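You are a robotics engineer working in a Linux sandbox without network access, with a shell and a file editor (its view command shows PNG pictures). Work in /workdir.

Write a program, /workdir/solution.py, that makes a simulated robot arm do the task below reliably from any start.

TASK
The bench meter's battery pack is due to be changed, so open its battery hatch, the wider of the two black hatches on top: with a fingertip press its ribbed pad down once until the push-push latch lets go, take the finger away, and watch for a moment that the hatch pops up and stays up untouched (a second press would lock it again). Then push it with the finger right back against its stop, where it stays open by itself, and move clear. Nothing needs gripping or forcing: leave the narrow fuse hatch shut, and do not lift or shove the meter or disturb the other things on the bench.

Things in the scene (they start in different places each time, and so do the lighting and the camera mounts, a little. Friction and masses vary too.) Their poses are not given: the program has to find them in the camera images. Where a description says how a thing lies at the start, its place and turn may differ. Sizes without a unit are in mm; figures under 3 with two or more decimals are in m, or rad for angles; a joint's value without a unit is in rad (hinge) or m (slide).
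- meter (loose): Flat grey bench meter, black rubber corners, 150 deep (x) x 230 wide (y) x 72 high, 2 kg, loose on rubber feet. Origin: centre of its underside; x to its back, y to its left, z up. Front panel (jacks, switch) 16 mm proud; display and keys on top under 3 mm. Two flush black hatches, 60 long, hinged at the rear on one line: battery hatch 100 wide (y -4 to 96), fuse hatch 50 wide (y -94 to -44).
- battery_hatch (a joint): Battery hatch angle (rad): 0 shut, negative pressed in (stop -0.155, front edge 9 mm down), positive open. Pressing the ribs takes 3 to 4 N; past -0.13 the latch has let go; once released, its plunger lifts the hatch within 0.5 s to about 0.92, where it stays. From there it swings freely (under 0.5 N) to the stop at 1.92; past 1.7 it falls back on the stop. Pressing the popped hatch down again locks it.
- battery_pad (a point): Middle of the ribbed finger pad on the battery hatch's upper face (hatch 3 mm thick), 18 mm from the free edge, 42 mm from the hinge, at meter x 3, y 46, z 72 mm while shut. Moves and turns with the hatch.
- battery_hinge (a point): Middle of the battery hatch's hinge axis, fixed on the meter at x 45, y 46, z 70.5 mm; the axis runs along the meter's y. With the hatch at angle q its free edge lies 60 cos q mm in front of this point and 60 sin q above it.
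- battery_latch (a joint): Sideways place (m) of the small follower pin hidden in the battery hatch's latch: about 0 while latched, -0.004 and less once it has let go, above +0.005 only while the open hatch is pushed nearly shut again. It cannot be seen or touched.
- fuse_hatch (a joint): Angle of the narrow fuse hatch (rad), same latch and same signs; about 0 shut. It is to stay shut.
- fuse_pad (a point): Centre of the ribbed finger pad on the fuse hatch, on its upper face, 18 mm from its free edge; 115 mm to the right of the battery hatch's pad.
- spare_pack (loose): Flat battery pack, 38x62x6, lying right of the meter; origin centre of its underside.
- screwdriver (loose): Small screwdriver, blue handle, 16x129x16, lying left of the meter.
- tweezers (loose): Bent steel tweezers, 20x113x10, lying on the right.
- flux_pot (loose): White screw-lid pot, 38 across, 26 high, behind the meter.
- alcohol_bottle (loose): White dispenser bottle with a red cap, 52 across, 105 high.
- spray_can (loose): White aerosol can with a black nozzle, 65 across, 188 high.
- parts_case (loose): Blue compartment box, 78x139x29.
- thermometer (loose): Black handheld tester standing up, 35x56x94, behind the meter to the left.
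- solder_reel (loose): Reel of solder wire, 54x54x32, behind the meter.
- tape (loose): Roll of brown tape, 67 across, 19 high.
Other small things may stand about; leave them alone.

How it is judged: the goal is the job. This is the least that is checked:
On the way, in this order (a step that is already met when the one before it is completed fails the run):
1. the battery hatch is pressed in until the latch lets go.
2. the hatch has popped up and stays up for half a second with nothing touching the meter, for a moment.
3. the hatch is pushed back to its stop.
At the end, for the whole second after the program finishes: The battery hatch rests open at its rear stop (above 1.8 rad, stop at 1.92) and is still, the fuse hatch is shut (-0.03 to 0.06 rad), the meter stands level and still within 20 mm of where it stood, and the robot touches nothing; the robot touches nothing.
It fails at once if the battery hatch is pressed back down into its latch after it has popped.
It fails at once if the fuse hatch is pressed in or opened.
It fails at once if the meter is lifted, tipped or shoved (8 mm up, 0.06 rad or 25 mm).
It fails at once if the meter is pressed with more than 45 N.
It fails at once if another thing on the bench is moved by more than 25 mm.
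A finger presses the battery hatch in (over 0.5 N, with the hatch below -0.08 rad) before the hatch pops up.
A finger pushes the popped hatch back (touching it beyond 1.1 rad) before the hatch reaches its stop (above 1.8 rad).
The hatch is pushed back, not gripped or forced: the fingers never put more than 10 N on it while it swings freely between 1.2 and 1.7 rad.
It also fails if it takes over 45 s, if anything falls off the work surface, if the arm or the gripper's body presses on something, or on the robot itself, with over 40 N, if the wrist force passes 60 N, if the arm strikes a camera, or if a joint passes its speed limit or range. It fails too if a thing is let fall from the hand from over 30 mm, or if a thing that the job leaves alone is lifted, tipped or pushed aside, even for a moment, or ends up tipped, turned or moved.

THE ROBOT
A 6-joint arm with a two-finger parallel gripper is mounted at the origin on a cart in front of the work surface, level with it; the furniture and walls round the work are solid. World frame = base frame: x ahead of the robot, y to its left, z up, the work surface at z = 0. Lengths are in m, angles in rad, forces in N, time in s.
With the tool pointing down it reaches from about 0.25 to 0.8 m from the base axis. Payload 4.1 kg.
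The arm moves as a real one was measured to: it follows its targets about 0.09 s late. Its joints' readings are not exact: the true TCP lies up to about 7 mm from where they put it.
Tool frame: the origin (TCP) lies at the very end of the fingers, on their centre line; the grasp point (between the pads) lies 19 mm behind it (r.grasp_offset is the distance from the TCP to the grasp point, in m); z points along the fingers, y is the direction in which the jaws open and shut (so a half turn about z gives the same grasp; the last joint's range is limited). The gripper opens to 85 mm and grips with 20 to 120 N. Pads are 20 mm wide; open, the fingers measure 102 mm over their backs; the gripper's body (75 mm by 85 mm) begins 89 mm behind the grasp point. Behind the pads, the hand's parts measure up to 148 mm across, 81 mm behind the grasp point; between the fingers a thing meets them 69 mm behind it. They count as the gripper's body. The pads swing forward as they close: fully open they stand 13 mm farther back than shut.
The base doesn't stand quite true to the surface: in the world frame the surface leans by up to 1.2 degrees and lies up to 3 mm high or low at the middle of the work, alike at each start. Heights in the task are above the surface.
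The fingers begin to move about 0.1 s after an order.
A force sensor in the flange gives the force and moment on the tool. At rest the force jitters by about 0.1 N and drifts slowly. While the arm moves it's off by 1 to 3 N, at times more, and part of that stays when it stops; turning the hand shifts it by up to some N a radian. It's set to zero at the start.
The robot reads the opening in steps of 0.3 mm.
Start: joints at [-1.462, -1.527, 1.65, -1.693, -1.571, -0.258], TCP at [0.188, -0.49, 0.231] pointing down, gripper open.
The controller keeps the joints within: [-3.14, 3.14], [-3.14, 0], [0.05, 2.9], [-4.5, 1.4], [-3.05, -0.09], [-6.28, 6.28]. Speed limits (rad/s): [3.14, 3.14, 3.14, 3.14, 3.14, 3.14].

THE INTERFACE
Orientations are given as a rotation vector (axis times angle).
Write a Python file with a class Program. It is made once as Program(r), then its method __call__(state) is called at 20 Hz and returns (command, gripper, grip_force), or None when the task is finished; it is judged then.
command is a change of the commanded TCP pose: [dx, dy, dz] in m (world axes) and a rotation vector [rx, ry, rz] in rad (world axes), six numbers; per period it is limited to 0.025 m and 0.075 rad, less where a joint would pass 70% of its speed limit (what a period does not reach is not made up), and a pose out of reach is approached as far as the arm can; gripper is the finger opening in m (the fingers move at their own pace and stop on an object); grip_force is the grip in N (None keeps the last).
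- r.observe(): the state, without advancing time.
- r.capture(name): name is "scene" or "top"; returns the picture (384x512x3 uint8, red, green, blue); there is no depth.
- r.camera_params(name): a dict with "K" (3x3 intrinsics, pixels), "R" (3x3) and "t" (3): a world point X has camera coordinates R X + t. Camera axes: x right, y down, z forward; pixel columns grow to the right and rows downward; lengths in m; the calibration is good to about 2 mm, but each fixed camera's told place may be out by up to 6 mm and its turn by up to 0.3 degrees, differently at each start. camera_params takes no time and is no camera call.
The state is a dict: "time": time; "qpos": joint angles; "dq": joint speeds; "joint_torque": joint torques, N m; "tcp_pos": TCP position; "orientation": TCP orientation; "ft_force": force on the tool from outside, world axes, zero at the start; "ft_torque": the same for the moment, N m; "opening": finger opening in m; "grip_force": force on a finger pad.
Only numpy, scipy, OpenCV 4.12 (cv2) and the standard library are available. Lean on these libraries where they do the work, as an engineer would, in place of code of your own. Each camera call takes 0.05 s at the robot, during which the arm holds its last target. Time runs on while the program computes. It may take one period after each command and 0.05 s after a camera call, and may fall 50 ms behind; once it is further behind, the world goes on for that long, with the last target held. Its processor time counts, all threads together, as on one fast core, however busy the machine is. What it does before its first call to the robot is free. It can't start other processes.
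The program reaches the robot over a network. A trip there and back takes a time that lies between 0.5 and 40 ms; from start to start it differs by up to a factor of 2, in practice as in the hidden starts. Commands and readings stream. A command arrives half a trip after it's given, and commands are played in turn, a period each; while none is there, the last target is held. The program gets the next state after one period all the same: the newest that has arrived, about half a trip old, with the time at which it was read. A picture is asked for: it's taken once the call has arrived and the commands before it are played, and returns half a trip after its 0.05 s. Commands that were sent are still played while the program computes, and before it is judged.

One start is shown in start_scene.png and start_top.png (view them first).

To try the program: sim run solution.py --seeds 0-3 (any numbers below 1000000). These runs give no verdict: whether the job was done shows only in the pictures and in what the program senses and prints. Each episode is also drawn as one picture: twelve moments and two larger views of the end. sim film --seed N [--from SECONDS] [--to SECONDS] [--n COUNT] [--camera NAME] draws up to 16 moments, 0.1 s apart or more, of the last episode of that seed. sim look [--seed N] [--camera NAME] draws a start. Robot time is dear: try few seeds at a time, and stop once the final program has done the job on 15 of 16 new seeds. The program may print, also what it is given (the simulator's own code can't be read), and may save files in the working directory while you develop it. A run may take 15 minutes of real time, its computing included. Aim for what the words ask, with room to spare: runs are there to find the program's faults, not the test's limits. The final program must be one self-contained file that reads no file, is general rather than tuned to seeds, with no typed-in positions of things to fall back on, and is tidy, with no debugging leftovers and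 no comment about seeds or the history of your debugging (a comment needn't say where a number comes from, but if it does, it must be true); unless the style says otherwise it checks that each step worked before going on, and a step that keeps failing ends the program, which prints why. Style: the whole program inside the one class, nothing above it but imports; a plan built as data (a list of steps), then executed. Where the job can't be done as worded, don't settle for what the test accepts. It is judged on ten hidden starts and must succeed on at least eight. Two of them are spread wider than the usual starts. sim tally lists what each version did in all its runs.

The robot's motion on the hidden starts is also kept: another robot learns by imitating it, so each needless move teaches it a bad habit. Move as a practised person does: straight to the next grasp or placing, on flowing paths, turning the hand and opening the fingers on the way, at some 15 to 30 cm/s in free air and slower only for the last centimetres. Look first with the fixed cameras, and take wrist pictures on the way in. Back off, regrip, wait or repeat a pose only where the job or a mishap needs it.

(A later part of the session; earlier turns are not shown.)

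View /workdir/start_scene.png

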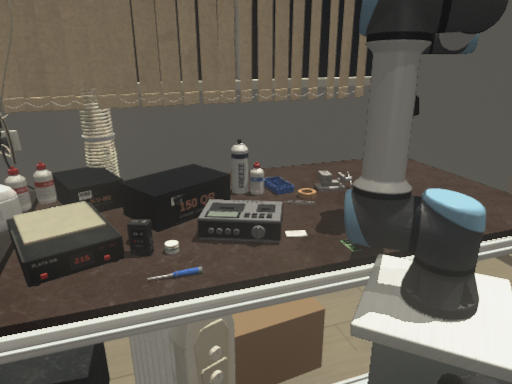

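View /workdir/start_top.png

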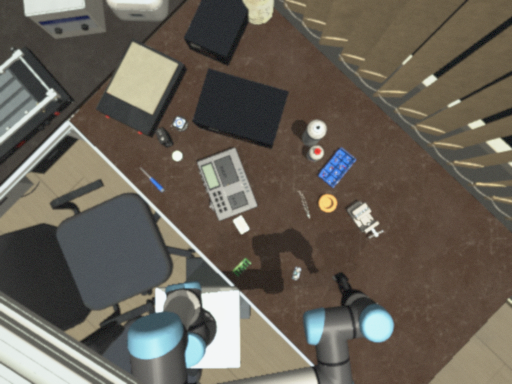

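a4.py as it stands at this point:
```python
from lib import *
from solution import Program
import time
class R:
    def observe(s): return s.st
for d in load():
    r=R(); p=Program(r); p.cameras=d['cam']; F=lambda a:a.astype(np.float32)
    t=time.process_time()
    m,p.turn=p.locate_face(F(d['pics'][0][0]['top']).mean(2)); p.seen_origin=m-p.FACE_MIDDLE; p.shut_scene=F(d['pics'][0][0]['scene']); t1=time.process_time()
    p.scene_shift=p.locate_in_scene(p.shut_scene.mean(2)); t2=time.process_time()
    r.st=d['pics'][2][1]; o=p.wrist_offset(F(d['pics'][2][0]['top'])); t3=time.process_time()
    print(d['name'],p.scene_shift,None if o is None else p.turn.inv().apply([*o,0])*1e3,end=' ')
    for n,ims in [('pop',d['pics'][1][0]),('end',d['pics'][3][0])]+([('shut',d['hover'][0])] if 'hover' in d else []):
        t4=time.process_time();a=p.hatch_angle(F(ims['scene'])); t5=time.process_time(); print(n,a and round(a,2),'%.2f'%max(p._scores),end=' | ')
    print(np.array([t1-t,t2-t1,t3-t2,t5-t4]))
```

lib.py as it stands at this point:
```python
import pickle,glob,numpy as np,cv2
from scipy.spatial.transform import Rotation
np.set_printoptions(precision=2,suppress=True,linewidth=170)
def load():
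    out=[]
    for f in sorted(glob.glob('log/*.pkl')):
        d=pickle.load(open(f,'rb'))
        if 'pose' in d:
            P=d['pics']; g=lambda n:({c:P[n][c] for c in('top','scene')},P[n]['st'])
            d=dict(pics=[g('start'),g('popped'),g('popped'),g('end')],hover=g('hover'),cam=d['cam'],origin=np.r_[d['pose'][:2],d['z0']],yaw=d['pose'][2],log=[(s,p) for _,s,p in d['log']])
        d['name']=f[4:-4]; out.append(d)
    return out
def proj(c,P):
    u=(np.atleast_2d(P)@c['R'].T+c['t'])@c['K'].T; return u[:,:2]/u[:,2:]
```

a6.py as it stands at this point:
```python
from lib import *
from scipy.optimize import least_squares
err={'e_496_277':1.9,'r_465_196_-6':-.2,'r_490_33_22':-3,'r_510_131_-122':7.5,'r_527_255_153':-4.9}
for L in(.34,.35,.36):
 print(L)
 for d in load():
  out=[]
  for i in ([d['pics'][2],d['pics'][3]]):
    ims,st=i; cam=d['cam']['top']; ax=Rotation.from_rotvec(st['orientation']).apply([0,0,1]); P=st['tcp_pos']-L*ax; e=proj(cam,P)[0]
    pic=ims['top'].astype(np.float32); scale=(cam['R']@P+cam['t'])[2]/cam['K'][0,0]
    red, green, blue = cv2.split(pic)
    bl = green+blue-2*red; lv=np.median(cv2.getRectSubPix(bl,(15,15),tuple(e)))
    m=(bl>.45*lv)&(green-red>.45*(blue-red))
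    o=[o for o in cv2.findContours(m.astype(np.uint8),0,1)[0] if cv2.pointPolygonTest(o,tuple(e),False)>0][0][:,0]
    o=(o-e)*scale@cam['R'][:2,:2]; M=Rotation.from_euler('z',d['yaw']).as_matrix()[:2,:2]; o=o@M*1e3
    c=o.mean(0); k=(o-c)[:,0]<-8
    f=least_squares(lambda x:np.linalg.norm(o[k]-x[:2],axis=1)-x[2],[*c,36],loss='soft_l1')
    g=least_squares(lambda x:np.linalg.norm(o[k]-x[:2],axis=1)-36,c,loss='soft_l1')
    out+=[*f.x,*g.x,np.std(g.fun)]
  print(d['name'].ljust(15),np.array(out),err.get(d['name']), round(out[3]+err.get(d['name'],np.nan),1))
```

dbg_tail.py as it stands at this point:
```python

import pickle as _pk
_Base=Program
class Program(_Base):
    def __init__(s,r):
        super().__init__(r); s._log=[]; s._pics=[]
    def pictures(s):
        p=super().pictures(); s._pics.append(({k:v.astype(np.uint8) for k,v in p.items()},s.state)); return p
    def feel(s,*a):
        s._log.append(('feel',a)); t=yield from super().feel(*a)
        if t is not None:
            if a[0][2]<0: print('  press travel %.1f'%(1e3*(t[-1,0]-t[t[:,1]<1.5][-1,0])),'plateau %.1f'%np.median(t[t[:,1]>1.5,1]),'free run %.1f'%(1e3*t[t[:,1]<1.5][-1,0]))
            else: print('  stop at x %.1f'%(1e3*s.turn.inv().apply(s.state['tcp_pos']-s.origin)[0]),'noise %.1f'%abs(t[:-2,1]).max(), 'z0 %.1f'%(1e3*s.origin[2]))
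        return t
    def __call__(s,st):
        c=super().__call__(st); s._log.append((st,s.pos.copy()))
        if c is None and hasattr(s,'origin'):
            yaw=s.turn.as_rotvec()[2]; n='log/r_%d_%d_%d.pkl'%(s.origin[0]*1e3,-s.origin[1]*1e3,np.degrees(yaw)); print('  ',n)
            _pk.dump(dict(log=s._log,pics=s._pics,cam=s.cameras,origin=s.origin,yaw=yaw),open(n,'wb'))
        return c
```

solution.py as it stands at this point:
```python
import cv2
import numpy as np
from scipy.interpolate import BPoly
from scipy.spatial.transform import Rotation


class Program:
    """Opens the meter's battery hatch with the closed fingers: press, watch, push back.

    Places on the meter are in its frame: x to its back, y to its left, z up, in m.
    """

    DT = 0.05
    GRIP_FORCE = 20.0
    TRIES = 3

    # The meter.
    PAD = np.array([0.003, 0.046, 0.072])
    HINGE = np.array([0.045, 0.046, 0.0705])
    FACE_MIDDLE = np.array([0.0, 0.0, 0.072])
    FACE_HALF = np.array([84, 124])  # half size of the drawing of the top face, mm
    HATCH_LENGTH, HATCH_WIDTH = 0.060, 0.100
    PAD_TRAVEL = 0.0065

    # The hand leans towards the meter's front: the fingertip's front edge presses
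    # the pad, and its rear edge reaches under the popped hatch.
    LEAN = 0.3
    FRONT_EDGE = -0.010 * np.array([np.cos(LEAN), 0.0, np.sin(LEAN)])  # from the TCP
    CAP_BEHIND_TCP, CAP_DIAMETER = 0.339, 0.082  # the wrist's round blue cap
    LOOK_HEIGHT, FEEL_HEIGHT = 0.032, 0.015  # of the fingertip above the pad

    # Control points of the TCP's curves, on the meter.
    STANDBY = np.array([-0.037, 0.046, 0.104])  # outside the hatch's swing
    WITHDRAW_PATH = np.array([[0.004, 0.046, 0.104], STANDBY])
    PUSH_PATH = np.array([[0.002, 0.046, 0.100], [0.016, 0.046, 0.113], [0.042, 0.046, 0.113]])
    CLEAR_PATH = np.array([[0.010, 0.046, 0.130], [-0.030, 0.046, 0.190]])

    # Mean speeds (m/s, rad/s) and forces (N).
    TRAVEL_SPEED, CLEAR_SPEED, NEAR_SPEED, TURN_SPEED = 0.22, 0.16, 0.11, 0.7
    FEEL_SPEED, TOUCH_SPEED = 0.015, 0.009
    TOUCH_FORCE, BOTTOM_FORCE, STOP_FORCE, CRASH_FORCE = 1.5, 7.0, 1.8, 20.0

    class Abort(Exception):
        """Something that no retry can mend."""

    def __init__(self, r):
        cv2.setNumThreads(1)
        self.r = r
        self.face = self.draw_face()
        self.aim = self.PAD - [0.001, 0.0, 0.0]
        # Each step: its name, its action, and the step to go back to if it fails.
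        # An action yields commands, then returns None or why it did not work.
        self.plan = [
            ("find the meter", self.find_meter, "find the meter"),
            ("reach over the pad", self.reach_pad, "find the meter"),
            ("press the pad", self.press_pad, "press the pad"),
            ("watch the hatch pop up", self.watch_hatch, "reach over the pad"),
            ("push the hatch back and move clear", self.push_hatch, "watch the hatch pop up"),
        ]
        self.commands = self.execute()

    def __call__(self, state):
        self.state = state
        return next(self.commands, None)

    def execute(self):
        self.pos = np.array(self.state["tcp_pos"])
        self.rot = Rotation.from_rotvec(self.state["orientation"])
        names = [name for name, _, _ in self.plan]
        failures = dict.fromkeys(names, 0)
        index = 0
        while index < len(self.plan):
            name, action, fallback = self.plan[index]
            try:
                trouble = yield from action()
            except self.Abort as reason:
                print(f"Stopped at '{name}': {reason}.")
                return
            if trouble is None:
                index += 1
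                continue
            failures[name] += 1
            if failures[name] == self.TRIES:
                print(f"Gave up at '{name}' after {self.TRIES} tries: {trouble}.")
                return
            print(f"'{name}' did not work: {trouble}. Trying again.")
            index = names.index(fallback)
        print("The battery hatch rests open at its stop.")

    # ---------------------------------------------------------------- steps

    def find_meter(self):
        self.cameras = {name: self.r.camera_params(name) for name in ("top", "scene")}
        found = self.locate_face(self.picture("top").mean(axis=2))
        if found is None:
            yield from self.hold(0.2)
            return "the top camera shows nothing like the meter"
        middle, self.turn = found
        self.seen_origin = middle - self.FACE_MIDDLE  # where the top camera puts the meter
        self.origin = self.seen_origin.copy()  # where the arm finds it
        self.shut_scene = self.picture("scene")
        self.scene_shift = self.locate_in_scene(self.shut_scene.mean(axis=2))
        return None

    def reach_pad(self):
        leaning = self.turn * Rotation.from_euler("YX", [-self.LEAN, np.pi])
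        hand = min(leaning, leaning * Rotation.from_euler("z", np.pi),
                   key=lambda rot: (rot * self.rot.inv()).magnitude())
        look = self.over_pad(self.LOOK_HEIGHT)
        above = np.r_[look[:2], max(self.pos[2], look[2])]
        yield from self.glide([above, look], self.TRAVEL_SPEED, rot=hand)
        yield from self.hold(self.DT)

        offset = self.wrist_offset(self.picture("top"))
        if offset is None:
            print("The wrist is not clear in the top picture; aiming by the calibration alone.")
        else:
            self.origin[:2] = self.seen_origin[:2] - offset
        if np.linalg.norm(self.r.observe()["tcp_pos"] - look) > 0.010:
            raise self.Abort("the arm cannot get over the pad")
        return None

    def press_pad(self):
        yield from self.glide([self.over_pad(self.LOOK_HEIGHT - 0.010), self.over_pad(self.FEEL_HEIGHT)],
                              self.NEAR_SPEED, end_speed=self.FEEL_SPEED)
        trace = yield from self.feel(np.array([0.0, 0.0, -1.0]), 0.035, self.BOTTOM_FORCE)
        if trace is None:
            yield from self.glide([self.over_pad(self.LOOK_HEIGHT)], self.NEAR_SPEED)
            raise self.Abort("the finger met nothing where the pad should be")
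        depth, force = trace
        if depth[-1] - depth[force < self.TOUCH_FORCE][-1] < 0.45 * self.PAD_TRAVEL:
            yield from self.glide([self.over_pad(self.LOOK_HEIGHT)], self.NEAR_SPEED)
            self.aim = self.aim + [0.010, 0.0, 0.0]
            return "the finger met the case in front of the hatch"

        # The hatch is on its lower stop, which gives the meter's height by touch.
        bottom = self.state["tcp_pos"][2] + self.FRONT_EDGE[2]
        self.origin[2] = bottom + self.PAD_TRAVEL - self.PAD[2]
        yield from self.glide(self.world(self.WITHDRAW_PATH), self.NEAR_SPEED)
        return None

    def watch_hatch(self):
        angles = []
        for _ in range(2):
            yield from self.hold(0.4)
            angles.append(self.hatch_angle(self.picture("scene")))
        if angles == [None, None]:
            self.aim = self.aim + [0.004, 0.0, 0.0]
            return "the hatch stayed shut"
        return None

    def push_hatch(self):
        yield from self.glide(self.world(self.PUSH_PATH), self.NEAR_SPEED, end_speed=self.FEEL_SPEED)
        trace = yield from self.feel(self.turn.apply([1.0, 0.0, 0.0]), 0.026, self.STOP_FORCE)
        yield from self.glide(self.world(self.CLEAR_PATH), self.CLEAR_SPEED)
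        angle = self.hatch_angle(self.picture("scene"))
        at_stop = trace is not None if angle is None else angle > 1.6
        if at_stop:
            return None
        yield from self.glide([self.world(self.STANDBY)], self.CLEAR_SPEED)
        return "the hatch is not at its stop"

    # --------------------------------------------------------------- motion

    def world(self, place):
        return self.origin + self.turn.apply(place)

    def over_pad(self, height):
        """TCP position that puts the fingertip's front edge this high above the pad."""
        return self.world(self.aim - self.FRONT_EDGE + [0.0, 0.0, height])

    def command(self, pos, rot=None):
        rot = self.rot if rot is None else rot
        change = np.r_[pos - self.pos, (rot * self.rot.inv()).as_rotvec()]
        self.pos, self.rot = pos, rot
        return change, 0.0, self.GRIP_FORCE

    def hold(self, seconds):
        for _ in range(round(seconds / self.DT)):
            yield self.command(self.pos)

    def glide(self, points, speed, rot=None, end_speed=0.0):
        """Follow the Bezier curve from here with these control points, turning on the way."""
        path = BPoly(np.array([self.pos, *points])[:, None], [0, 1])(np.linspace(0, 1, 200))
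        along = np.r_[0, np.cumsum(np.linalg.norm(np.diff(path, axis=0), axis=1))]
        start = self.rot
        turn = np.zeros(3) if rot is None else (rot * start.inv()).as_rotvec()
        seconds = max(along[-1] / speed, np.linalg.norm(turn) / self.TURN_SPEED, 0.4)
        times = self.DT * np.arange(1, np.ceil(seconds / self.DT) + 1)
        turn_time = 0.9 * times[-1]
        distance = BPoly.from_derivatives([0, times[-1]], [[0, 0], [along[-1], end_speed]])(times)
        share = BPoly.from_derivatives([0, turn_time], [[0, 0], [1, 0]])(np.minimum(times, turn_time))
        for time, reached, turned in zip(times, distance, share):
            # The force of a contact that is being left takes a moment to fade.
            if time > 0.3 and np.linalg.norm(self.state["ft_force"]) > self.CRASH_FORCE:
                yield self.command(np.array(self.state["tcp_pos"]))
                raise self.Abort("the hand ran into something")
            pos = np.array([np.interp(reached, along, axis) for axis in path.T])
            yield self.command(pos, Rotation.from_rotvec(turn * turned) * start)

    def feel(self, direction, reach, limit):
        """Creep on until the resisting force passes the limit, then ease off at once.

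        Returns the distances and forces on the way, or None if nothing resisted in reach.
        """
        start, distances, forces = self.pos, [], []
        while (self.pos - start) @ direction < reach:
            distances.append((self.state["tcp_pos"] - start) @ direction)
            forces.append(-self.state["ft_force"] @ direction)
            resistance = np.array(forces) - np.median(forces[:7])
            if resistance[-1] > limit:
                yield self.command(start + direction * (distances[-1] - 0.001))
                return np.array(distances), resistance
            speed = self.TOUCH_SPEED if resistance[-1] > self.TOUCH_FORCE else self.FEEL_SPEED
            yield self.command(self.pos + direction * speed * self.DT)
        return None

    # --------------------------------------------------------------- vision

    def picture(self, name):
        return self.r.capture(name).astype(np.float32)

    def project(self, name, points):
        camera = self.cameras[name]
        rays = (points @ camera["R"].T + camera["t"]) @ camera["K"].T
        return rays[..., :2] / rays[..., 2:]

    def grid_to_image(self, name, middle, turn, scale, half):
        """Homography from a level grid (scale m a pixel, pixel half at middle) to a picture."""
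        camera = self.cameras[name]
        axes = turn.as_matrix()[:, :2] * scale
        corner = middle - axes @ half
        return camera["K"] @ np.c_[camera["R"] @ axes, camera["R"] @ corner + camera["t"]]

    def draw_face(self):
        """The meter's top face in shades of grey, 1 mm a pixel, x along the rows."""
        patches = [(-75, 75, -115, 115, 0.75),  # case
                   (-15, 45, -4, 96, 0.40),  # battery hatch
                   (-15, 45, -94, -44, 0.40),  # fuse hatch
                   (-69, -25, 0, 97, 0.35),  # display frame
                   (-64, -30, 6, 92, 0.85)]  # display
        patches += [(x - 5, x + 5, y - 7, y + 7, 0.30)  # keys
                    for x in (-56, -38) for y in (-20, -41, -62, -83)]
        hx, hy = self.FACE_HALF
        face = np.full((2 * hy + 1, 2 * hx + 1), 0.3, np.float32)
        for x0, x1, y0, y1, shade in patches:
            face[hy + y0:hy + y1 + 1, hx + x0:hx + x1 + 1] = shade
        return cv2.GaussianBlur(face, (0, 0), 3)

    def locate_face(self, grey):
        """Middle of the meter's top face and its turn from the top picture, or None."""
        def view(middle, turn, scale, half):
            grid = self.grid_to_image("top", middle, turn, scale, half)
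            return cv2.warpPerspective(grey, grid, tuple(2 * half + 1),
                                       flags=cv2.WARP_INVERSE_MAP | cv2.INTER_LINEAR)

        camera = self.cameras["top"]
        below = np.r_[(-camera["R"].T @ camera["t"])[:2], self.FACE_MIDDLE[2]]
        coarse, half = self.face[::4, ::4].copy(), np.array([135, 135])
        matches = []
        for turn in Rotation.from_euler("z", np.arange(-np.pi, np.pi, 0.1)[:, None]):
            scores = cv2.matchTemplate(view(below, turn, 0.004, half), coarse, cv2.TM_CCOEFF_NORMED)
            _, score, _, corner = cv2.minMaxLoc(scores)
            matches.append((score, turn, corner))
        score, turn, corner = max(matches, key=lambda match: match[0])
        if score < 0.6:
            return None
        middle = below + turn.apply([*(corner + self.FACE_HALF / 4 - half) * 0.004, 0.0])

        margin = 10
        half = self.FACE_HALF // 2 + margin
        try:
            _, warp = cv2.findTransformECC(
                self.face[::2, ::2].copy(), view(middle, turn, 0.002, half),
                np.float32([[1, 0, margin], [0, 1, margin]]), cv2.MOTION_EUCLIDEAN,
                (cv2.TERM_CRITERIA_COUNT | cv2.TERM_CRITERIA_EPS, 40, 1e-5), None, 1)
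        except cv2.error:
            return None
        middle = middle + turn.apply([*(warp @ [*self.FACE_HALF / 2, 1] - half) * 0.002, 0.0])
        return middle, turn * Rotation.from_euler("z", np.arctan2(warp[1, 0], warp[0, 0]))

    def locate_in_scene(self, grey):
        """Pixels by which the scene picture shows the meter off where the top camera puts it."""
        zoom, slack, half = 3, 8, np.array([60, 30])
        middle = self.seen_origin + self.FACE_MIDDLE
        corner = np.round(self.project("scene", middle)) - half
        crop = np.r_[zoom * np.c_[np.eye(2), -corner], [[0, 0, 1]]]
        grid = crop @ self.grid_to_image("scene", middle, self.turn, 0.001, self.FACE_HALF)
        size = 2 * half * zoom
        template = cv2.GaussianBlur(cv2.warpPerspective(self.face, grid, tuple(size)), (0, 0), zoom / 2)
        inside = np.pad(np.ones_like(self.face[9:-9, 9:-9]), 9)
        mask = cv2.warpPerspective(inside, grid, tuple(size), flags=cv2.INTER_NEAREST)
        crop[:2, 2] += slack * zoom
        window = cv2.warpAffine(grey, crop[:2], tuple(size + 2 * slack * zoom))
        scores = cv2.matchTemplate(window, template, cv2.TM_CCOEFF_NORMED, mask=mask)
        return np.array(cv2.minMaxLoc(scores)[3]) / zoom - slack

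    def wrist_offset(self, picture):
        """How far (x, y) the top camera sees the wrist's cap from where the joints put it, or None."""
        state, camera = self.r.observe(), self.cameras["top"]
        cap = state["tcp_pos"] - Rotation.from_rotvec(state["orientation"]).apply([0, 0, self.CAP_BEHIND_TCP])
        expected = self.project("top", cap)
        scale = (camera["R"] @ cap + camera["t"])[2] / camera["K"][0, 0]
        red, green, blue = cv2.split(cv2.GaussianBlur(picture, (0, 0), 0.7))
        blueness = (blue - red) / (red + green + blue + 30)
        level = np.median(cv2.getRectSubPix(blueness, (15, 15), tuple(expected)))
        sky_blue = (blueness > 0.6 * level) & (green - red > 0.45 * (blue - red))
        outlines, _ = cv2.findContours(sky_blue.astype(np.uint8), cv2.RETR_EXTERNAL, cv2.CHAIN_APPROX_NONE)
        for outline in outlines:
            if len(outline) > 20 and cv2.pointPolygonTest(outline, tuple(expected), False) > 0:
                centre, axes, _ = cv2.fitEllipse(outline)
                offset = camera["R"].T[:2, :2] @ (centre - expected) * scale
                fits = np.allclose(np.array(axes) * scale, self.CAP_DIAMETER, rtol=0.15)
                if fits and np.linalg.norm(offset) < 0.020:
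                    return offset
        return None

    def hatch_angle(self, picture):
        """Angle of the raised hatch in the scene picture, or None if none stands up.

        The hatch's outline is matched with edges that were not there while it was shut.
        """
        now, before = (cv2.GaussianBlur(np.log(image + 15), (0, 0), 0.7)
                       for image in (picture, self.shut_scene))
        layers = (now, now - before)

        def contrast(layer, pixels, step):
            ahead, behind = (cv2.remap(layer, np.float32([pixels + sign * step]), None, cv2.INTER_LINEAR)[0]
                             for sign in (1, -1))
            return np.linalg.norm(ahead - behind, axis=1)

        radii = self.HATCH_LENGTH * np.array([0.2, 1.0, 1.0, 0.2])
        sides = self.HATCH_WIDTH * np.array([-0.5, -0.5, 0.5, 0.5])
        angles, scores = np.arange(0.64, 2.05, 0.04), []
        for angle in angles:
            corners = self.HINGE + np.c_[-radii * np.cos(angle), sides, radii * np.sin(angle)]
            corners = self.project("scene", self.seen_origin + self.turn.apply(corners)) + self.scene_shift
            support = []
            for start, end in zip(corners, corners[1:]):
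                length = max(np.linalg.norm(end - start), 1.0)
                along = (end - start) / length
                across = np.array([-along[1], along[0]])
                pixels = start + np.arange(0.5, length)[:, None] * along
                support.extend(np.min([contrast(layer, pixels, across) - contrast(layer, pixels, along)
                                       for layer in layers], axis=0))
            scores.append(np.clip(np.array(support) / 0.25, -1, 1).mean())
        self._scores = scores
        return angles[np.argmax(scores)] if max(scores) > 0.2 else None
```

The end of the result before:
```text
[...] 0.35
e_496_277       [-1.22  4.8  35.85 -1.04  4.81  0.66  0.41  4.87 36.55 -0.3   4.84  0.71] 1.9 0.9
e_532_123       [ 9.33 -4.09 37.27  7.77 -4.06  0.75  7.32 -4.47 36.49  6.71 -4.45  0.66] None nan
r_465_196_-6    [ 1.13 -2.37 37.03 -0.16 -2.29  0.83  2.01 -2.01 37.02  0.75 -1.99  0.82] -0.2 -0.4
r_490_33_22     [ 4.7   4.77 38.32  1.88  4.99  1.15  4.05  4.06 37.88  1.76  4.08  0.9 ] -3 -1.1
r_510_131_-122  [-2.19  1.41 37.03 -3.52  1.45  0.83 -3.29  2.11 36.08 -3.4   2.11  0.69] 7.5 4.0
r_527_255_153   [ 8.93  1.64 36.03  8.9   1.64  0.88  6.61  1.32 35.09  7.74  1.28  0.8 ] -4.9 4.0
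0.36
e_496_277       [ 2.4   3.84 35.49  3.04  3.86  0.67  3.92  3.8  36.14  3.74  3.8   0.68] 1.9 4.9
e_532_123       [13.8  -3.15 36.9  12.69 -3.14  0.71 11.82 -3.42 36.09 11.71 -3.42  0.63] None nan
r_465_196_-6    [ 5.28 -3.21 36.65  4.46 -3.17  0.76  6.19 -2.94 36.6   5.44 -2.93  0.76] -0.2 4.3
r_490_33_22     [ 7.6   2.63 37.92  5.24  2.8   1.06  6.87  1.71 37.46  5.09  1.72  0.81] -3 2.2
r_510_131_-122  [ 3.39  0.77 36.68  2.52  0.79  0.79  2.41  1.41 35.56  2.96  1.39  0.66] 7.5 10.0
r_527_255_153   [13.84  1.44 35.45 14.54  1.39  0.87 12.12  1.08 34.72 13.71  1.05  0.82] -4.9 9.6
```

```bash
cd /workdir; python3 - <<'E'
s=open('solution.py').read()
a=s.index("    def wrist_offset"); b=s.index("    def hatch_angle")
s=s[:a]+'''    def wrist_offset(self, picture):
        """How far (x, y) the top camera sees the wrist's cap from where the joints put it, or None."""
        state, camera = self.r.observe(), self.cameras["top"]
        pointing = Rotation.from_rotvec(state["orientation"]).apply([0.0, 0.0, 1.0])
        cap = state["tcp_pos"] - self.CAP_BEHIND_TCP * pointing
        expected = self.project("top", cap)
        red, green, blue = cv2.split(picture)
        cyan = green + blue - 2 * red
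        level = np.median(cv2.getRectSubPix(cyan, (15, 15), tuple(expected)))
        sky_blue = (cyan > 0.45 * level) & (green - red > 0.45 * (blue - red))
        outlines, _ = cv2.findContours(sky_blue.astype(np.uint8), cv2.RETR_EXTERNAL, cv2.CHAIN_APPROX_NONE)
        outlines = [line for line in outlines if cv2.pointPolygonTest(line, tuple(expected), False) > 0]
        if not outlines:
            return None
        scale = (camera["R"] @ cap + camera["t"])[2] / camera["K"][0, 0]
        outline = (outlines[0][:, 0] - expected) @ camera["R"][:2, :2] * scale
        # Only the rim that leans away from the fingers is round; the rest is the cap's skirt.
        rim = outline[(outline - outline.mean(axis=0)) @ self.turn.apply([1.0, 0.0, 0.0])[:2] < -0.008]
        if len(rim) < 15:
            return None
        fit = least_squares(lambda centre: np.linalg.norm(rim - centre, axis=1) - self.CAP_RADIUS,
                            outline.mean(axis=0), loss="soft_l1", f_scale=0.001)
        return fit.x if np.std(fit.fun) < 0.002 and np.linalg.norm(fit.x) < 0.020 else None

'''+s[b:]
s=s.replace("CAP_BEHIND_TCP, CAP_DIAMETER = 0.339, 0.082","CAP_BEHIND_TCP, CAP_RADIUS = 0.345, 0.0365")
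s=s.replace("from scipy.spatial","from scipy.optimize import least_squares\nfrom scipy.spatial")
s=s.replace("max(scores) > 0.2 ","max(scores) > 0.12 ")
s=s.replace('''        at_stop = trace is not None if angle is None else angle > 1.6
        if at_stop:
            return None
''','''        # Seen from straight in front, the picture tells angles beyond 1.4 apart poorly.
        if trace is not None:
            at_stop = angle is None or angle > 1.2
        else:
            at_stop = angle is not None and angle > 1.7
        if at_stop:
            return None
''')
open('solution.py','w').write(s)
E
python3 a4.py
cat > dbg_tail.py <<'E'

import pickle as _pk
_Base=Program
class Program(_Base):
    def __init__(s,r):
        super().__init__(r); s._log=[]; s._pics=[]
    def picture(s,n):
        p=super().picture(n); s._pics.append((n,p.astype(np.uint8),s.r.observe())); return p
    def wrist_offset(s,p):
        o=super().wrist_offset(p); print('  offset',None if o is None else np.round(s.turn.inv().apply([*o,0])[:2]*1e3,1)); return o
    def hatch_angle(s,p):
        a=super().hatch_angle(p); print('  angle',a and round(a,2),'%.2f'%max(s._scores),'t %.1f'%s.state['time']); return a
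    def feel(s,*a):
        s._log.append(('feel',a)); t=yield from super().feel(*a)
        if t is not None:
            d,f=t
            if a[0][2]<0: print('  press travel %.1f'%(1e3*(d[-1]-d[f<1.5][-1])),'plateau %.1f'%np.median(f[f>1.5]),'free run %.1f'%(1e3*d[f<1.5][-1]))
            else: print('  stop at x %.1f'%(1e3*s.turn.inv().apply(s.state['tcp_pos']-s.origin)[0]),'noise %.1f'%abs(f[:-2]).max(), 'z0 %.1f'%(1e3*s.origin[2]))
        return t
    def __call__(s,st):
        c=super().__call__(st); s._log.append((st,s.pos.copy()))
        if c is None and hasattr(s,'origin'):
            yaw=s.turn.as_rotvec()[2]; n='log2/r_%d_%d_%d.pkl'%(s.origin[0]*1e3,-s.origin[1]*1e3,np.degrees(yaw)); print('  ',n)
            _pk.dump(dict(log=s._log,pics=s._pics,cam=s.cameras,origin=s.origin,seen=s.seen_origin,yaw=yaw),open(n,'wb'))
        return c
E
mkdir -p log2; cat solution.py dbg_tail.py > dbg.py; for s in 9 18 20 22; do sim run dbg.py --seeds $s; done
```

```text
e_496_277 [3.67 0.67] [-2.45  5.3   0.  ] pop 0.92 0.61 | end 1.44 0.66 | shut None -0.22 | [0.24 0.07 0.01 0.02]
e_532_123 [-1.    0.33] [ 5.92 -4.54  0.  ] pop 0.92 0.69 | end 1.96 0.73 | shut None -0.37 | [0.26 0.07 0.01 0.02]
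r_465_196_-6 [-2.  0.] [-1.85 -1.9   0.  ] pop 0.92 0.74 | end 1.88 0.90 | [0.23 0.07 0.01 0.03]
r_490_33_22 [ 1.67 -1.  ] [0.79 6.02 0.  ] pop 0.88 0.32 | end 1.8 0.64 | [0.23 0.07 0.01 0.02]
r_510_131_-122 [2. 3.] [-5.89  1.75  0.  ] pop 0.92 0.67 | end 1.96 0.71 | [0.23 0.07 0.01 0.02]
r_527_255_153 [-1.33 -0.33] [6.64 1.72 0.  ] pop 0.88 0.75 | end 1.92 0.75 | [0.26 0.07 0.01 0.02]
seed 9: ran (10.28 s, 0.28 s of it while the program computed)
  peaks (forces smoothed over 0.04 s; joint_speed as a share of its limit): {'wrist_N': 10.36, 'joint_speed': 0.23}
  printed:
      offset [4.  8.3]
      press travel 7.2 plateau 3.6 free run 8.2
      angle 1.0 0.22 t 6.3
      angle 1.0 0.21 t 6.7
      stop at x 49.1 noise 0.3 z0 6.0
      angle 1.84 0.57 t 8.9
    The battery hatch rests open at its stop.
       log2/r_583_116_-26.pkl
seed 9 drawn, picture: /workdir/pics/film_9_9.png
1 run
seed 18: ran (9.94 s, 0.13 s of it while the program computed)
  peaks (forces smoothed over 0.04 s; joint_speed as a share of its limit): {'wrist_N': 14.03, 'joint_speed': 0.27}
  printed:
      offset [ 5.3 -2.3]
      press travel 7.4 plateau 3.2 free run 11.2
      angle 0.88 0.57 t 5.9
      angle 0.88 0.58 t 6.4
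      stop at x 49.5 noise 0.9 z0 2.7
      angle 1.96 0.56 t 8.6
    The battery hatch rests open at its stop.
       log2/r_498_86_83.pkl
seed 18 drawn, picture: /workdir/pics/film_10_18.png
1 run
seed 20: ran (9.34 s, 0.21 s of it while the program computed)
  peaks (forces smoothed over 0.04 s; joint_speed as a share of its limit): {'wrist_N': 10.47, 'joint_speed': 0.44}
  printed:
      offset [4.  1.1]
      press travel 7.2 plateau 3.3 free run 9.0
      angle 0.92 0.84 t 5.3
      angle 0.92 0.84 t 5.8
      stop at x 49.7 noise 0.4 z0 5.2
      angle 1.88 0.92 t 8.0
    The battery hatch rests open at its stop.
       log2/r_504_297_-115.pkl
seed 20 drawn, picture: /workdir/pics/film_11_20.png
1 run
seed 22: ran (16.49 s, 0.12 s of it while the program computed)
  peaks (forces smoothed over 0.04 s; joint_speed as a share of its limit): {'wrist_N': 20.58, 'joint_speed': 0.23}
  printed:
      offset [-2.5  0.5]
      press travel 7.1 plateau 3.1 free run 7.5
      angle None 0.04 t 6.3
      angle None 0.04 t 6.8
    'watch the hatch pop up' did not work: the hatch stayed shut. Trying again.
      offset [-4.6  0.3]
      press travel 1.0 plateau 8.5 free run 30.7
    'press the pad' did not work: the finger met the case in front of the hatch. Trying again.
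      press travel 0.9 plateau 10.7 free run 30.7
    'press the pad' did not work: the finger met the case in front of the hatch. Trying again.
      press travel 1.2 plateau 5.1 free run 6.7
    Gave up at 'press the pad' after 3 tries: the finger met the case in front of the hatch.
       log2/r_622_69_-23.pkl
seed 22 drawn, picture: /workdir/pics/film_12_22.png
1 run
```

```bash
cd /workdir; cat > lib2.py <<'E'
from lib import *
def load2():
    return [dict(pickle.load(open(f,'rb')),name=f[5:-4]) for f in sorted(glob.glob('log2/*.pkl'))]
E
python3 - <<'E'
from lib2 import *
rows=[]
for d in load2():
    if d['name'][:5] not in('r_622','r_583'): continue
    M=Rotation.from_euler('z',d['yaw']); row=[]
    for n,im,st in [d['pics'][i] for i in(1,3,5)]:
        u,v=proj(d['cam'][n],d['seen']+M.apply([.02,.046,.09]))[0].astype(int)
        im=cv2.resize(im[v-30:v+30,u-40:u+40,::-1],None,fx=7,fy=7,interpolation=cv2.INTER_CUBIC); row.append((255*(im/255.)**.6).astype(np.uint8))
    rows.append(np.hstack(row))
cv2.imwrite('pics/s.png',np.vstack(rows))
E
```

View /workdir/pics/s.png

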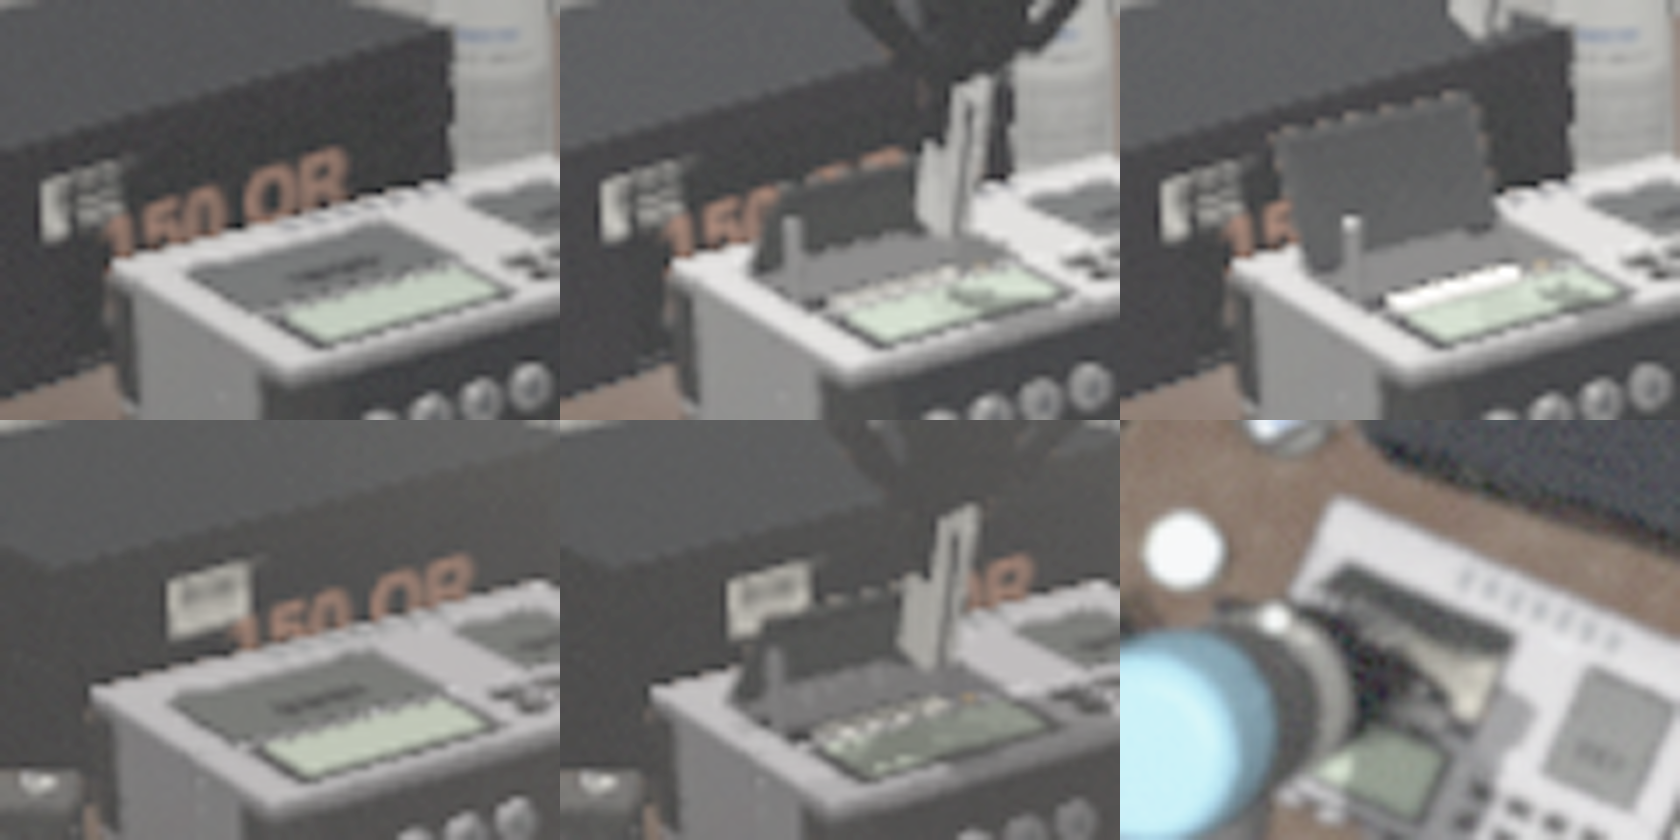

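```bash
cd /workdir; python3 - <<'E'
s=open('solution.py').read()
a=s.index("    def hatch_angle")
s=s[:a]+'''    def hatch_corners(self, angle):
        """The hatch's corners in the scene picture, from near the hinge round its free edge."""
        radii = self.HATCH_LENGTH * np.array([0.2, 1.0, 1.0, 0.2])
        sides = self.HATCH_WIDTH * np.array([-0.5, -0.5, 0.5, 0.5])
        corners = self.HINGE + np.c_[-radii * np.cos(angle), sides, radii * np.sin(angle)]
        return self.project("scene", self.seen_origin + self.turn.apply(corners)) + self.scene_shift

    def shading(self, picture):
        """Logarithm of a picture, in which an edge is as strong in shadow as in the light."""
        return cv2.GaussianBlur(np.log(picture + 15), (0, 0), 0.7)

    def hatch_angle(self, picture):
        """Angle of the raised hatch in the scene picture, or None if its outline is not clear.

        The outline is matched with edges that were not there while the hatch was shut.
        """
        now = self.shading(picture)
        layers = (now, now - self.shading(self.shut_scene))

        def contrast(layer, pixels, step):
            ahead, behind = (cv2.remap(layer, np.float32([pixels + sign * step]), None, cv2.INTER_LINEAR)[0]
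                             for sign in (1, -1))
            return np.linalg.norm(ahead - behind, axis=1)

        angles, scores = np.arange(0.64, 2.05, 0.04), []
        for angle in angles:
            corners, support = self.hatch_corners(angle), []
            for start, end in zip(corners, corners[1:]):
                length = max(np.linalg.norm(end - start), 1.0)
                along = (end - start) / length
                across = np.array([-along[1], along[0]])
                pixels = start + np.arange(0.5, length)[:, None] * along
                support.extend(np.min([contrast(layer, pixels, across) - contrast(layer, pixels, along)
                                       for layer in layers], axis=0))
            scores.append(np.clip(np.array(support) / 0.25, -1, 1).mean())
        self._scores = scores
        return angles[np.argmax(scores)] if max(scores) > 0.12 else None

    def background_left(self, picture):
        """Share of the edges that a popped hatch would hide which still show in the scene picture."""
        cover = np.zeros(picture.shape[:2], np.uint8)
        cv2.fillConvexPoly(cover, np.round(self.hatch_corners(self.POPPED)).astype(np.int32), 1)
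        now, before = (np.stack(np.gradient(self.shading(image), axis=(0, 1)), axis=2)[cover > 0].reshape(-1, 6)
                       for image in (picture, self.shut_scene))
        strength = np.sum(before * before, axis=1)
        return np.clip(np.sum(now * before, axis=1), 0, strength).sum() / strength.sum()
'''
s=s.replace("    PAD_TRAVEL = 0.0065\n","    PAD_TRAVEL = 0.0065\n    POPPED = 0.92\n")
s=s.replace("LOOK_HEIGHT, FEEL_HEIGHT = 0.032, 0.015","LOOK_HEIGHT, FEEL_HEIGHT = 0.034, 0.017").replace("0.035, self.BOTTOM","0.033, self.BOTTOM")
open('solution.py','w').write(s)
E
cat > shut_tail.py <<'E'
_B2=Program
class Program(_B2):
    def __init__(s,r):
        super().__init__(r); s.plan=s.plan[:2]+[('x',s.x,'x')]
    def x(s):
        s.origin[2]=.004
        yield from s.glide([s.world(s.STANDBY)],.11)
        yield from s.hold(.15)
        p=s.picture('scene'); s.hatch_angle(p); print('  left',s.background_left(p))
E
mkdir -p log3; cat solution.py dbg_tail.py shut_tail.py | sed 's/log2/log3/' > dbg_shut.py; for s in 22 12 2 0; do sim run dbg_shut.py --seeds $s | grep -E "angle|left|pkl"; done
cat > a7.py <<'E'
from lib2 import *
from solution import Program
D=[(d['name'],d['cam'],d['pics'][0][0]['top'],d['pics'][0][0]['scene'],d['pics'][1][0]['scene']) for d in load()]
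D+=[(d['name']+' SHUT',d['cam'],d['pics'][0][0]['top'],d['pics'][0][0]['scene'],d['hover'][0]['scene']) for d in load() if 'hover' in d]
for dr,t in(('log2',''),('log3',' SHUT')):
  for f in sorted(glob.glob(dr+'/*.pkl')):
    d=pickle.load(open(f,'rb')); D.append((f[5:-4]+t,d['cam'],*[d['pics'][i][1] for i in(0,1,3)]))
for n,cam,t,s,now in D:
    p=Program(None); p.cameras=cam; F=np.float32
    m,p.turn=p.locate_face(F(t).mean(2)); p.seen_origin=m-p.FACE_MIDDLE; p.shut_scene=F(s); p.scene_shift=p.locate_in_scene(p.shut_scene.mean(2))
    a=p.hatch_angle(F(now)); print(n.ljust(22),a and round(a,2),'%.2f left %.2f'%(max(p._scores),p.background_left(F(now))))
E
python3 a7.py
```

```text
      angle None 0.02 t 4.1
      left 0.83038455
       log3/r_620_68_-23.pkl
      angle None -0.13 t 3.9
      left 0.998643
       log3/r_491_38_22.pkl
      angle 0.64 0.27 t 3.4
      left 0.7745504
       log3/r_505_135_-122.pkl
      angle None -0.19 t 3.1
      left 0.797509
       log3/r_491_280_-78.pkl
e_496_277              0.92 0.61 left 0.22
e_532_123              0.92 0.69 left 0.16
r_465_196_-6           0.92 0.74 left 0.27
r_490_33_22            0.88 0.32 left 0.27
r_510_131_-122         0.92 0.67 left 0.46
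r_527_255_153          0.88 0.75 left 0.08
e_496_277 SHUT         None -0.22 left 0.85
e_532_123 SHUT         None -0.37 left 0.93
r_498_86_83            0.88 0.57 left 0.05
r_504_297_-115         0.92 0.84 left 0.16
r_583_116_-26          1.0 0.22 left 0.07
r_622_69_-23           None 0.04 left 0.19
r_491_280_-78 SHUT     None -0.19 left 0.80
r_491_38_22 SHUT       None -0.13 left 1.00
r_505_135_-122 SHUT    0.64 0.27 left 0.77
r_620_68_-23 SHUT      None 0.02 left 0.83
```

```bash
cd /workdir; python3 - <<'E'
s=open('solution.py').read()
a=s.index("        angles = []\n        for _ in range(2)"); b=s.index("            self.aim = self.aim + [0.004")
s=s[:a]+'''        up = []
        for _ in range(5):
            yield from self.hold(0.4)
            picture = self.picture("scene")
            up.append(self.background_left(picture) < 0.62 or self.hatch_angle(picture) is not None)
            if len(up) > 1 and up[-1] == up[-2]:
                break
        if not up[-1]:
'''+s[b:]
s=s.replace("max(scores) > 0.12 ","max(scores) > 0.4 ").replace("        self._scores = scores\n","")
s=s.replace("1 mm a pixel, x along the rows","1 mm a pixel, indexed [y, x]")
open('solution.py','w').write(s)
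t=open('dbg_tail.py').read()
t=t.replace("'%.2f'%max(s._scores),","").replace("    def feel(","    def background_left(s,p):\n        v=super().background_left(p); print('  left %.2f t %.1f'%(v,s.state['time'])); return v\n    def feel(")
open('dbg_tail.py','w').write(t)
E
cat solution.py dbg_tail.py > dbg.py
cat dbg.py - > dbg_rim.py <<'E'
_B2=Program
class Program(_B2):
    def __init__(s,r):
        super().__init__(r); s.aim=s.aim-[.021,0,0]
E
cat dbg.py - > dbg_shallow.py <<'E'
_B2=Program
class Program(_B2):
    n=0
    def feel(s,d,reach,lim):
        s.n+=1
        if s.n>1: return (yield from super().feel(d,reach,lim))
        t=yield from super().feel(d,reach,1.5)
        return np.array([0,.007]),np.array([0,8.])
E
sim run dbg.py --seeds 22; sim run dbg_rim.py --seeds 5; sim run dbg_shallow.py --seeds 7
```

```text
seed 22: ran (10.48 s, 0.17 s of it while the program computed)
  peaks (forces smoothed over 0.04 s; joint_speed as a share of its limit): {'wrist_N': 13.55, 'joint_speed': 0.23}
  printed:
      offset [-2.5  0.3]
      press travel 7.0 plateau 3.0 free run 9.7
      left 0.18 t 6.5
      left 0.19 t 7.0
      stop at x 48.9 noise 0.5 z0 6.7
      angle 1.84 t 9.1
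    The battery hatch rests open at its stop.
       log2/r_620_68_-23.pkl
seed 22 drawn, picture: /workdir/pics/film_17_22.png
1 run
seed 5: ran (12.04 s, 0.1 s of it while the program computed)
  peaks (forces smoothed over 0.04 s; joint_speed as a share of its limit): {'wrist_N': 14.96, 'joint_speed': 0.26}
  printed:
      offset [-1.6  0.9]
      press travel 0.6 plateau 9.0 free run 11.2
    'press the pad' did not work: the finger met the case in front of the hatch. Trying again.
      press travel 8.9 plateau 2.8 free run 11.2
      left 0.09 t 8.0
      left 0.10 t 8.4
      stop at x 50.3 noise 0.5 z0 3.2
      angle 2.0 t 10.7
    The battery hatch rests open at its stop.
       log2/r_525_126_-64.pkl
seed 5 drawn, picture: /workdir/pics/film_18_5.png
1 run
seed 7: ran (20.43 s, 0.28 s of it while the program computed)
  peaks (forces smoothed over 0.04 s; joint_speed as a share of its limit): {'wrist_N': 2.48, 'joint_speed': 0.26}
  printed:
      offset [-0.1 -1.5]
      press travel 0.7 plateau 2.5 free run 12.7
      left 0.41 t 4.9
      left 0.41 t 5.4
      angle None t 8.8
    'push the hatch back and move clear' did not work: the hatch is not at its stop. Trying again.
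      left 0.41 t 9.8
      left 0.41 t 10.3
      angle None t 13.7
    'push the hatch back and move clear' did not work: the hatch is not at its stop. Trying again.
      left 0.42 t 14.7
      left 0.41 t 15.1
      angle None t 18.5
    Gave up at 'push the hatch back and move clear' after 3 tries: the hatch is not at its stop.
       log2/r_514_208_135.pkl
seed 7 drawn, picture: /workdir/pics/film_19_7.png
1 run
```

```bash
cd /workdir; python3 - <<'E'
from lib2 import *
from solution import Program
d=[d for d in load2() if d['name']=='r_514_208_135'][0]
p=Program(None); p.cameras=d['cam']; F=np.float32
m,p.turn=p.locate_face(F(d['pics'][0][1]).mean(2)); p.seen_origin=m-p.FACE_MIDDLE; p.shut_scene=F(d['pics'][1][1]); p.scene_shift=p.locate_in_scene(p.shut_scene.mean(2))
c=p.hatch_corners(.92); u,v=c.mean(0).astype(int); row=[]
for n,im,st in [d['pics'][i] for i in(1,3,5)]:
    print(p.background_left(F(im)))
    im=cv2.resize(im[v-30:v+30,u-40:u+40,::-1],None,fx=7,fy=7,interpolation=cv2.INTER_CUBIC); im=(255*(im/255.)**.6).astype(np.uint8)
    cv2.polylines(im,[((c-[u-40,v-30]+.5)*7).astype(np.int32)],True,(0,0,255)); row.append(im)
cv2.imwrite('pics/s.png',np.hstack(row))
E
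```

View /workdir/pics/s.png

```text
1.0
0.41320813
0.40194812
```

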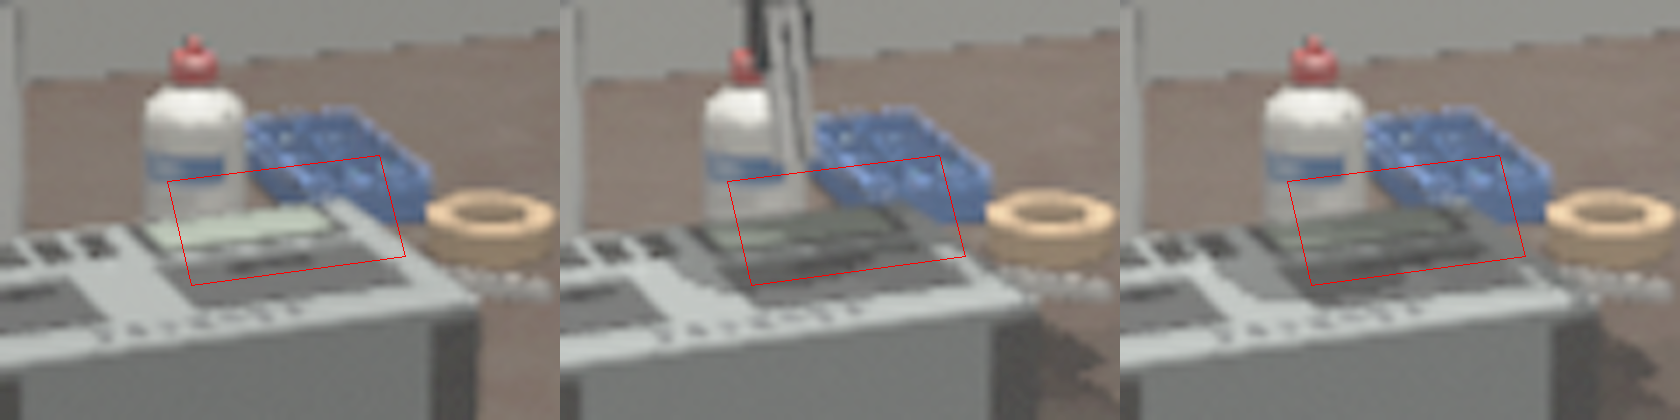

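```bash
cd /workdir; python3 - <<'E'
s=open('solution.py').read()
def rep(a,b):
    global s
    assert s.count(a)==1,a
    s=s.replace(a,b)
a=s.index("        # Each step: its name"); b=s.index("        self.commands =")
s=s[:a]+'''        # An action yields commands. It returns None if it worked, or else
        # what went wrong and the action to go back to.
        self.plan = [
            ("find the meter", self.find_meter),
            ("reach over the pad", self.reach_pad),
            ("press the pad and take the finger away", self.press_pad),
            ("watch the hatch pop up", self.watch_hatch),
            ("push the hatch back and move clear", self.push_hatch),
        ]
'''+s[b:]
a=s.index("        names = [name"); b=s.index('        print("The battery hatch rests')
s=s[:a]+'''        actions = [action for _, action in self.plan]
        failures = [0] * len(self.plan)
        index = 0
        while index < len(self.plan):
            name, action = self.plan[index]
            try:
                trouble = yield from action()
            except self.Abort as reason:
                print(f"Stopped at '{name}': {reason}.")
                return
            if trouble is None:
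                index += 1
                continue
            reason, fallback = trouble
            failures[index] += 1
            if failures[index] == self.TRIES:
                print(f"Gave up at '{name}' after {self.TRIES} tries: {reason}.")
                return
            print(f"'{name}' did not work: {reason}. Trying again.")
            index = actions.index(fallback)
'''+s[b:]
rep('nothing like the meter"','nothing like the meter", self.find_meter')
rep('in front of the hatch"','in front of the hatch", self.press_pad')
rep('stayed shut"','stayed shut", self.reach_pad')
rep("< 0.62 or","< 0.5 or")
rep("        up = []\n","        # Pressing a popped hatch would lock it, so either sign counts as up.\n        up = []\n")
a=s.index("        # Seen from straight in front"); b=s.index("    # --------------------------------------------------------------- motion")
s=s[:a]+'''        if trace is None and angle is None:
            return "the finger found no raised hatch", self.reach_pad
        # Seen from straight in front, large angles look alike, so a felt stop counts for more.
        if angle is not None and angle < (1.7 if trace is None else 1.2):
            yield from self.glide([self.world(self.STANDBY)], self.CLEAR_SPEED)
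            return "the hatch is short of its stop", self.push_hatch
        return None

'''+s[b:]
open('solution.py','w').write(s)
E
cat solution.py dbg_tail.py > dbg.py
cat dbg.py - > dbg_shallow.py <<'E'
_B2=Program
class Program(_B2):
    n=0
    def feel(s,d,reach,lim):
        s.n+=1
        if s.n>1: return (yield from super().feel(d,reach,lim))
        t=yield from super().feel(d,reach,1.5)
        return np.array([0,.007]),np.array([0,8.])
E
sim run dbg_shallow.py --seeds 7
# offline finder check on the 24 start pictures, nominal calibration
python3 - <<'E'
from lib2 import *
from solution import Program
cam=load2()[0]['cam']; out=[]
for s in range(1,25):
    p=Program(None); p.cameras=cam; im=cv2.imread(f'looks/top_{s}.png'); m,t=p.locate_face(im.astype(np.float32).mean(2))
    u=proj(cam['top'],m+t.apply([.003,.046,0]))[0]; a,b=proj(cam['top'],m)[0].astype(int)
    c=cv2.resize(im[b-40:b+40,a-40:a+40],None,fx=2.5,fy=2.5); cv2.circle(c,tuple(((u-[a-40,b-40]+.5)*2.5).astype(int)),3,(0,0,255),-1); out.append(c)
cv2.imwrite('pics/s.png',np.vstack([np.hstack(out[i*8:i*8+8]) for i in range(3)]))
E
```

View /workdir/pics/s.png

```text
seed 7: ran (17.27 s, 0.15 s of it while the program computed)
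  peaks (forces smoothed over 0.04 s; joint_speed as a share of its limit): {'wrist_N': 10.59, 'joint_speed': 0.29}
  printed:
      offset [-0.2 -1.7]
      press travel 0.7 plateau 2.3 free run 12.7
      left 0.42 t 4.8
      left 0.41 t 5.3
      angle None t 8.7
    'push the hatch back and move clear' did not work: the finger found no raised hatch. Trying again.
      offset [-0.9 -1.8]
      press travel 7.5 plateau 3.1 free run 21.7
      left 0.07 t 13.1
      left 0.06 t 13.6
      stop at x 51.3 noise 0.7 z0 3.6
      angle 2.0 t 15.9
    The battery hatch rests open at its stop.
       log2/r_514_208_135.pkl
seed 7 drawn, picture: /workdir/pics/film_20_7.png
1 run
```

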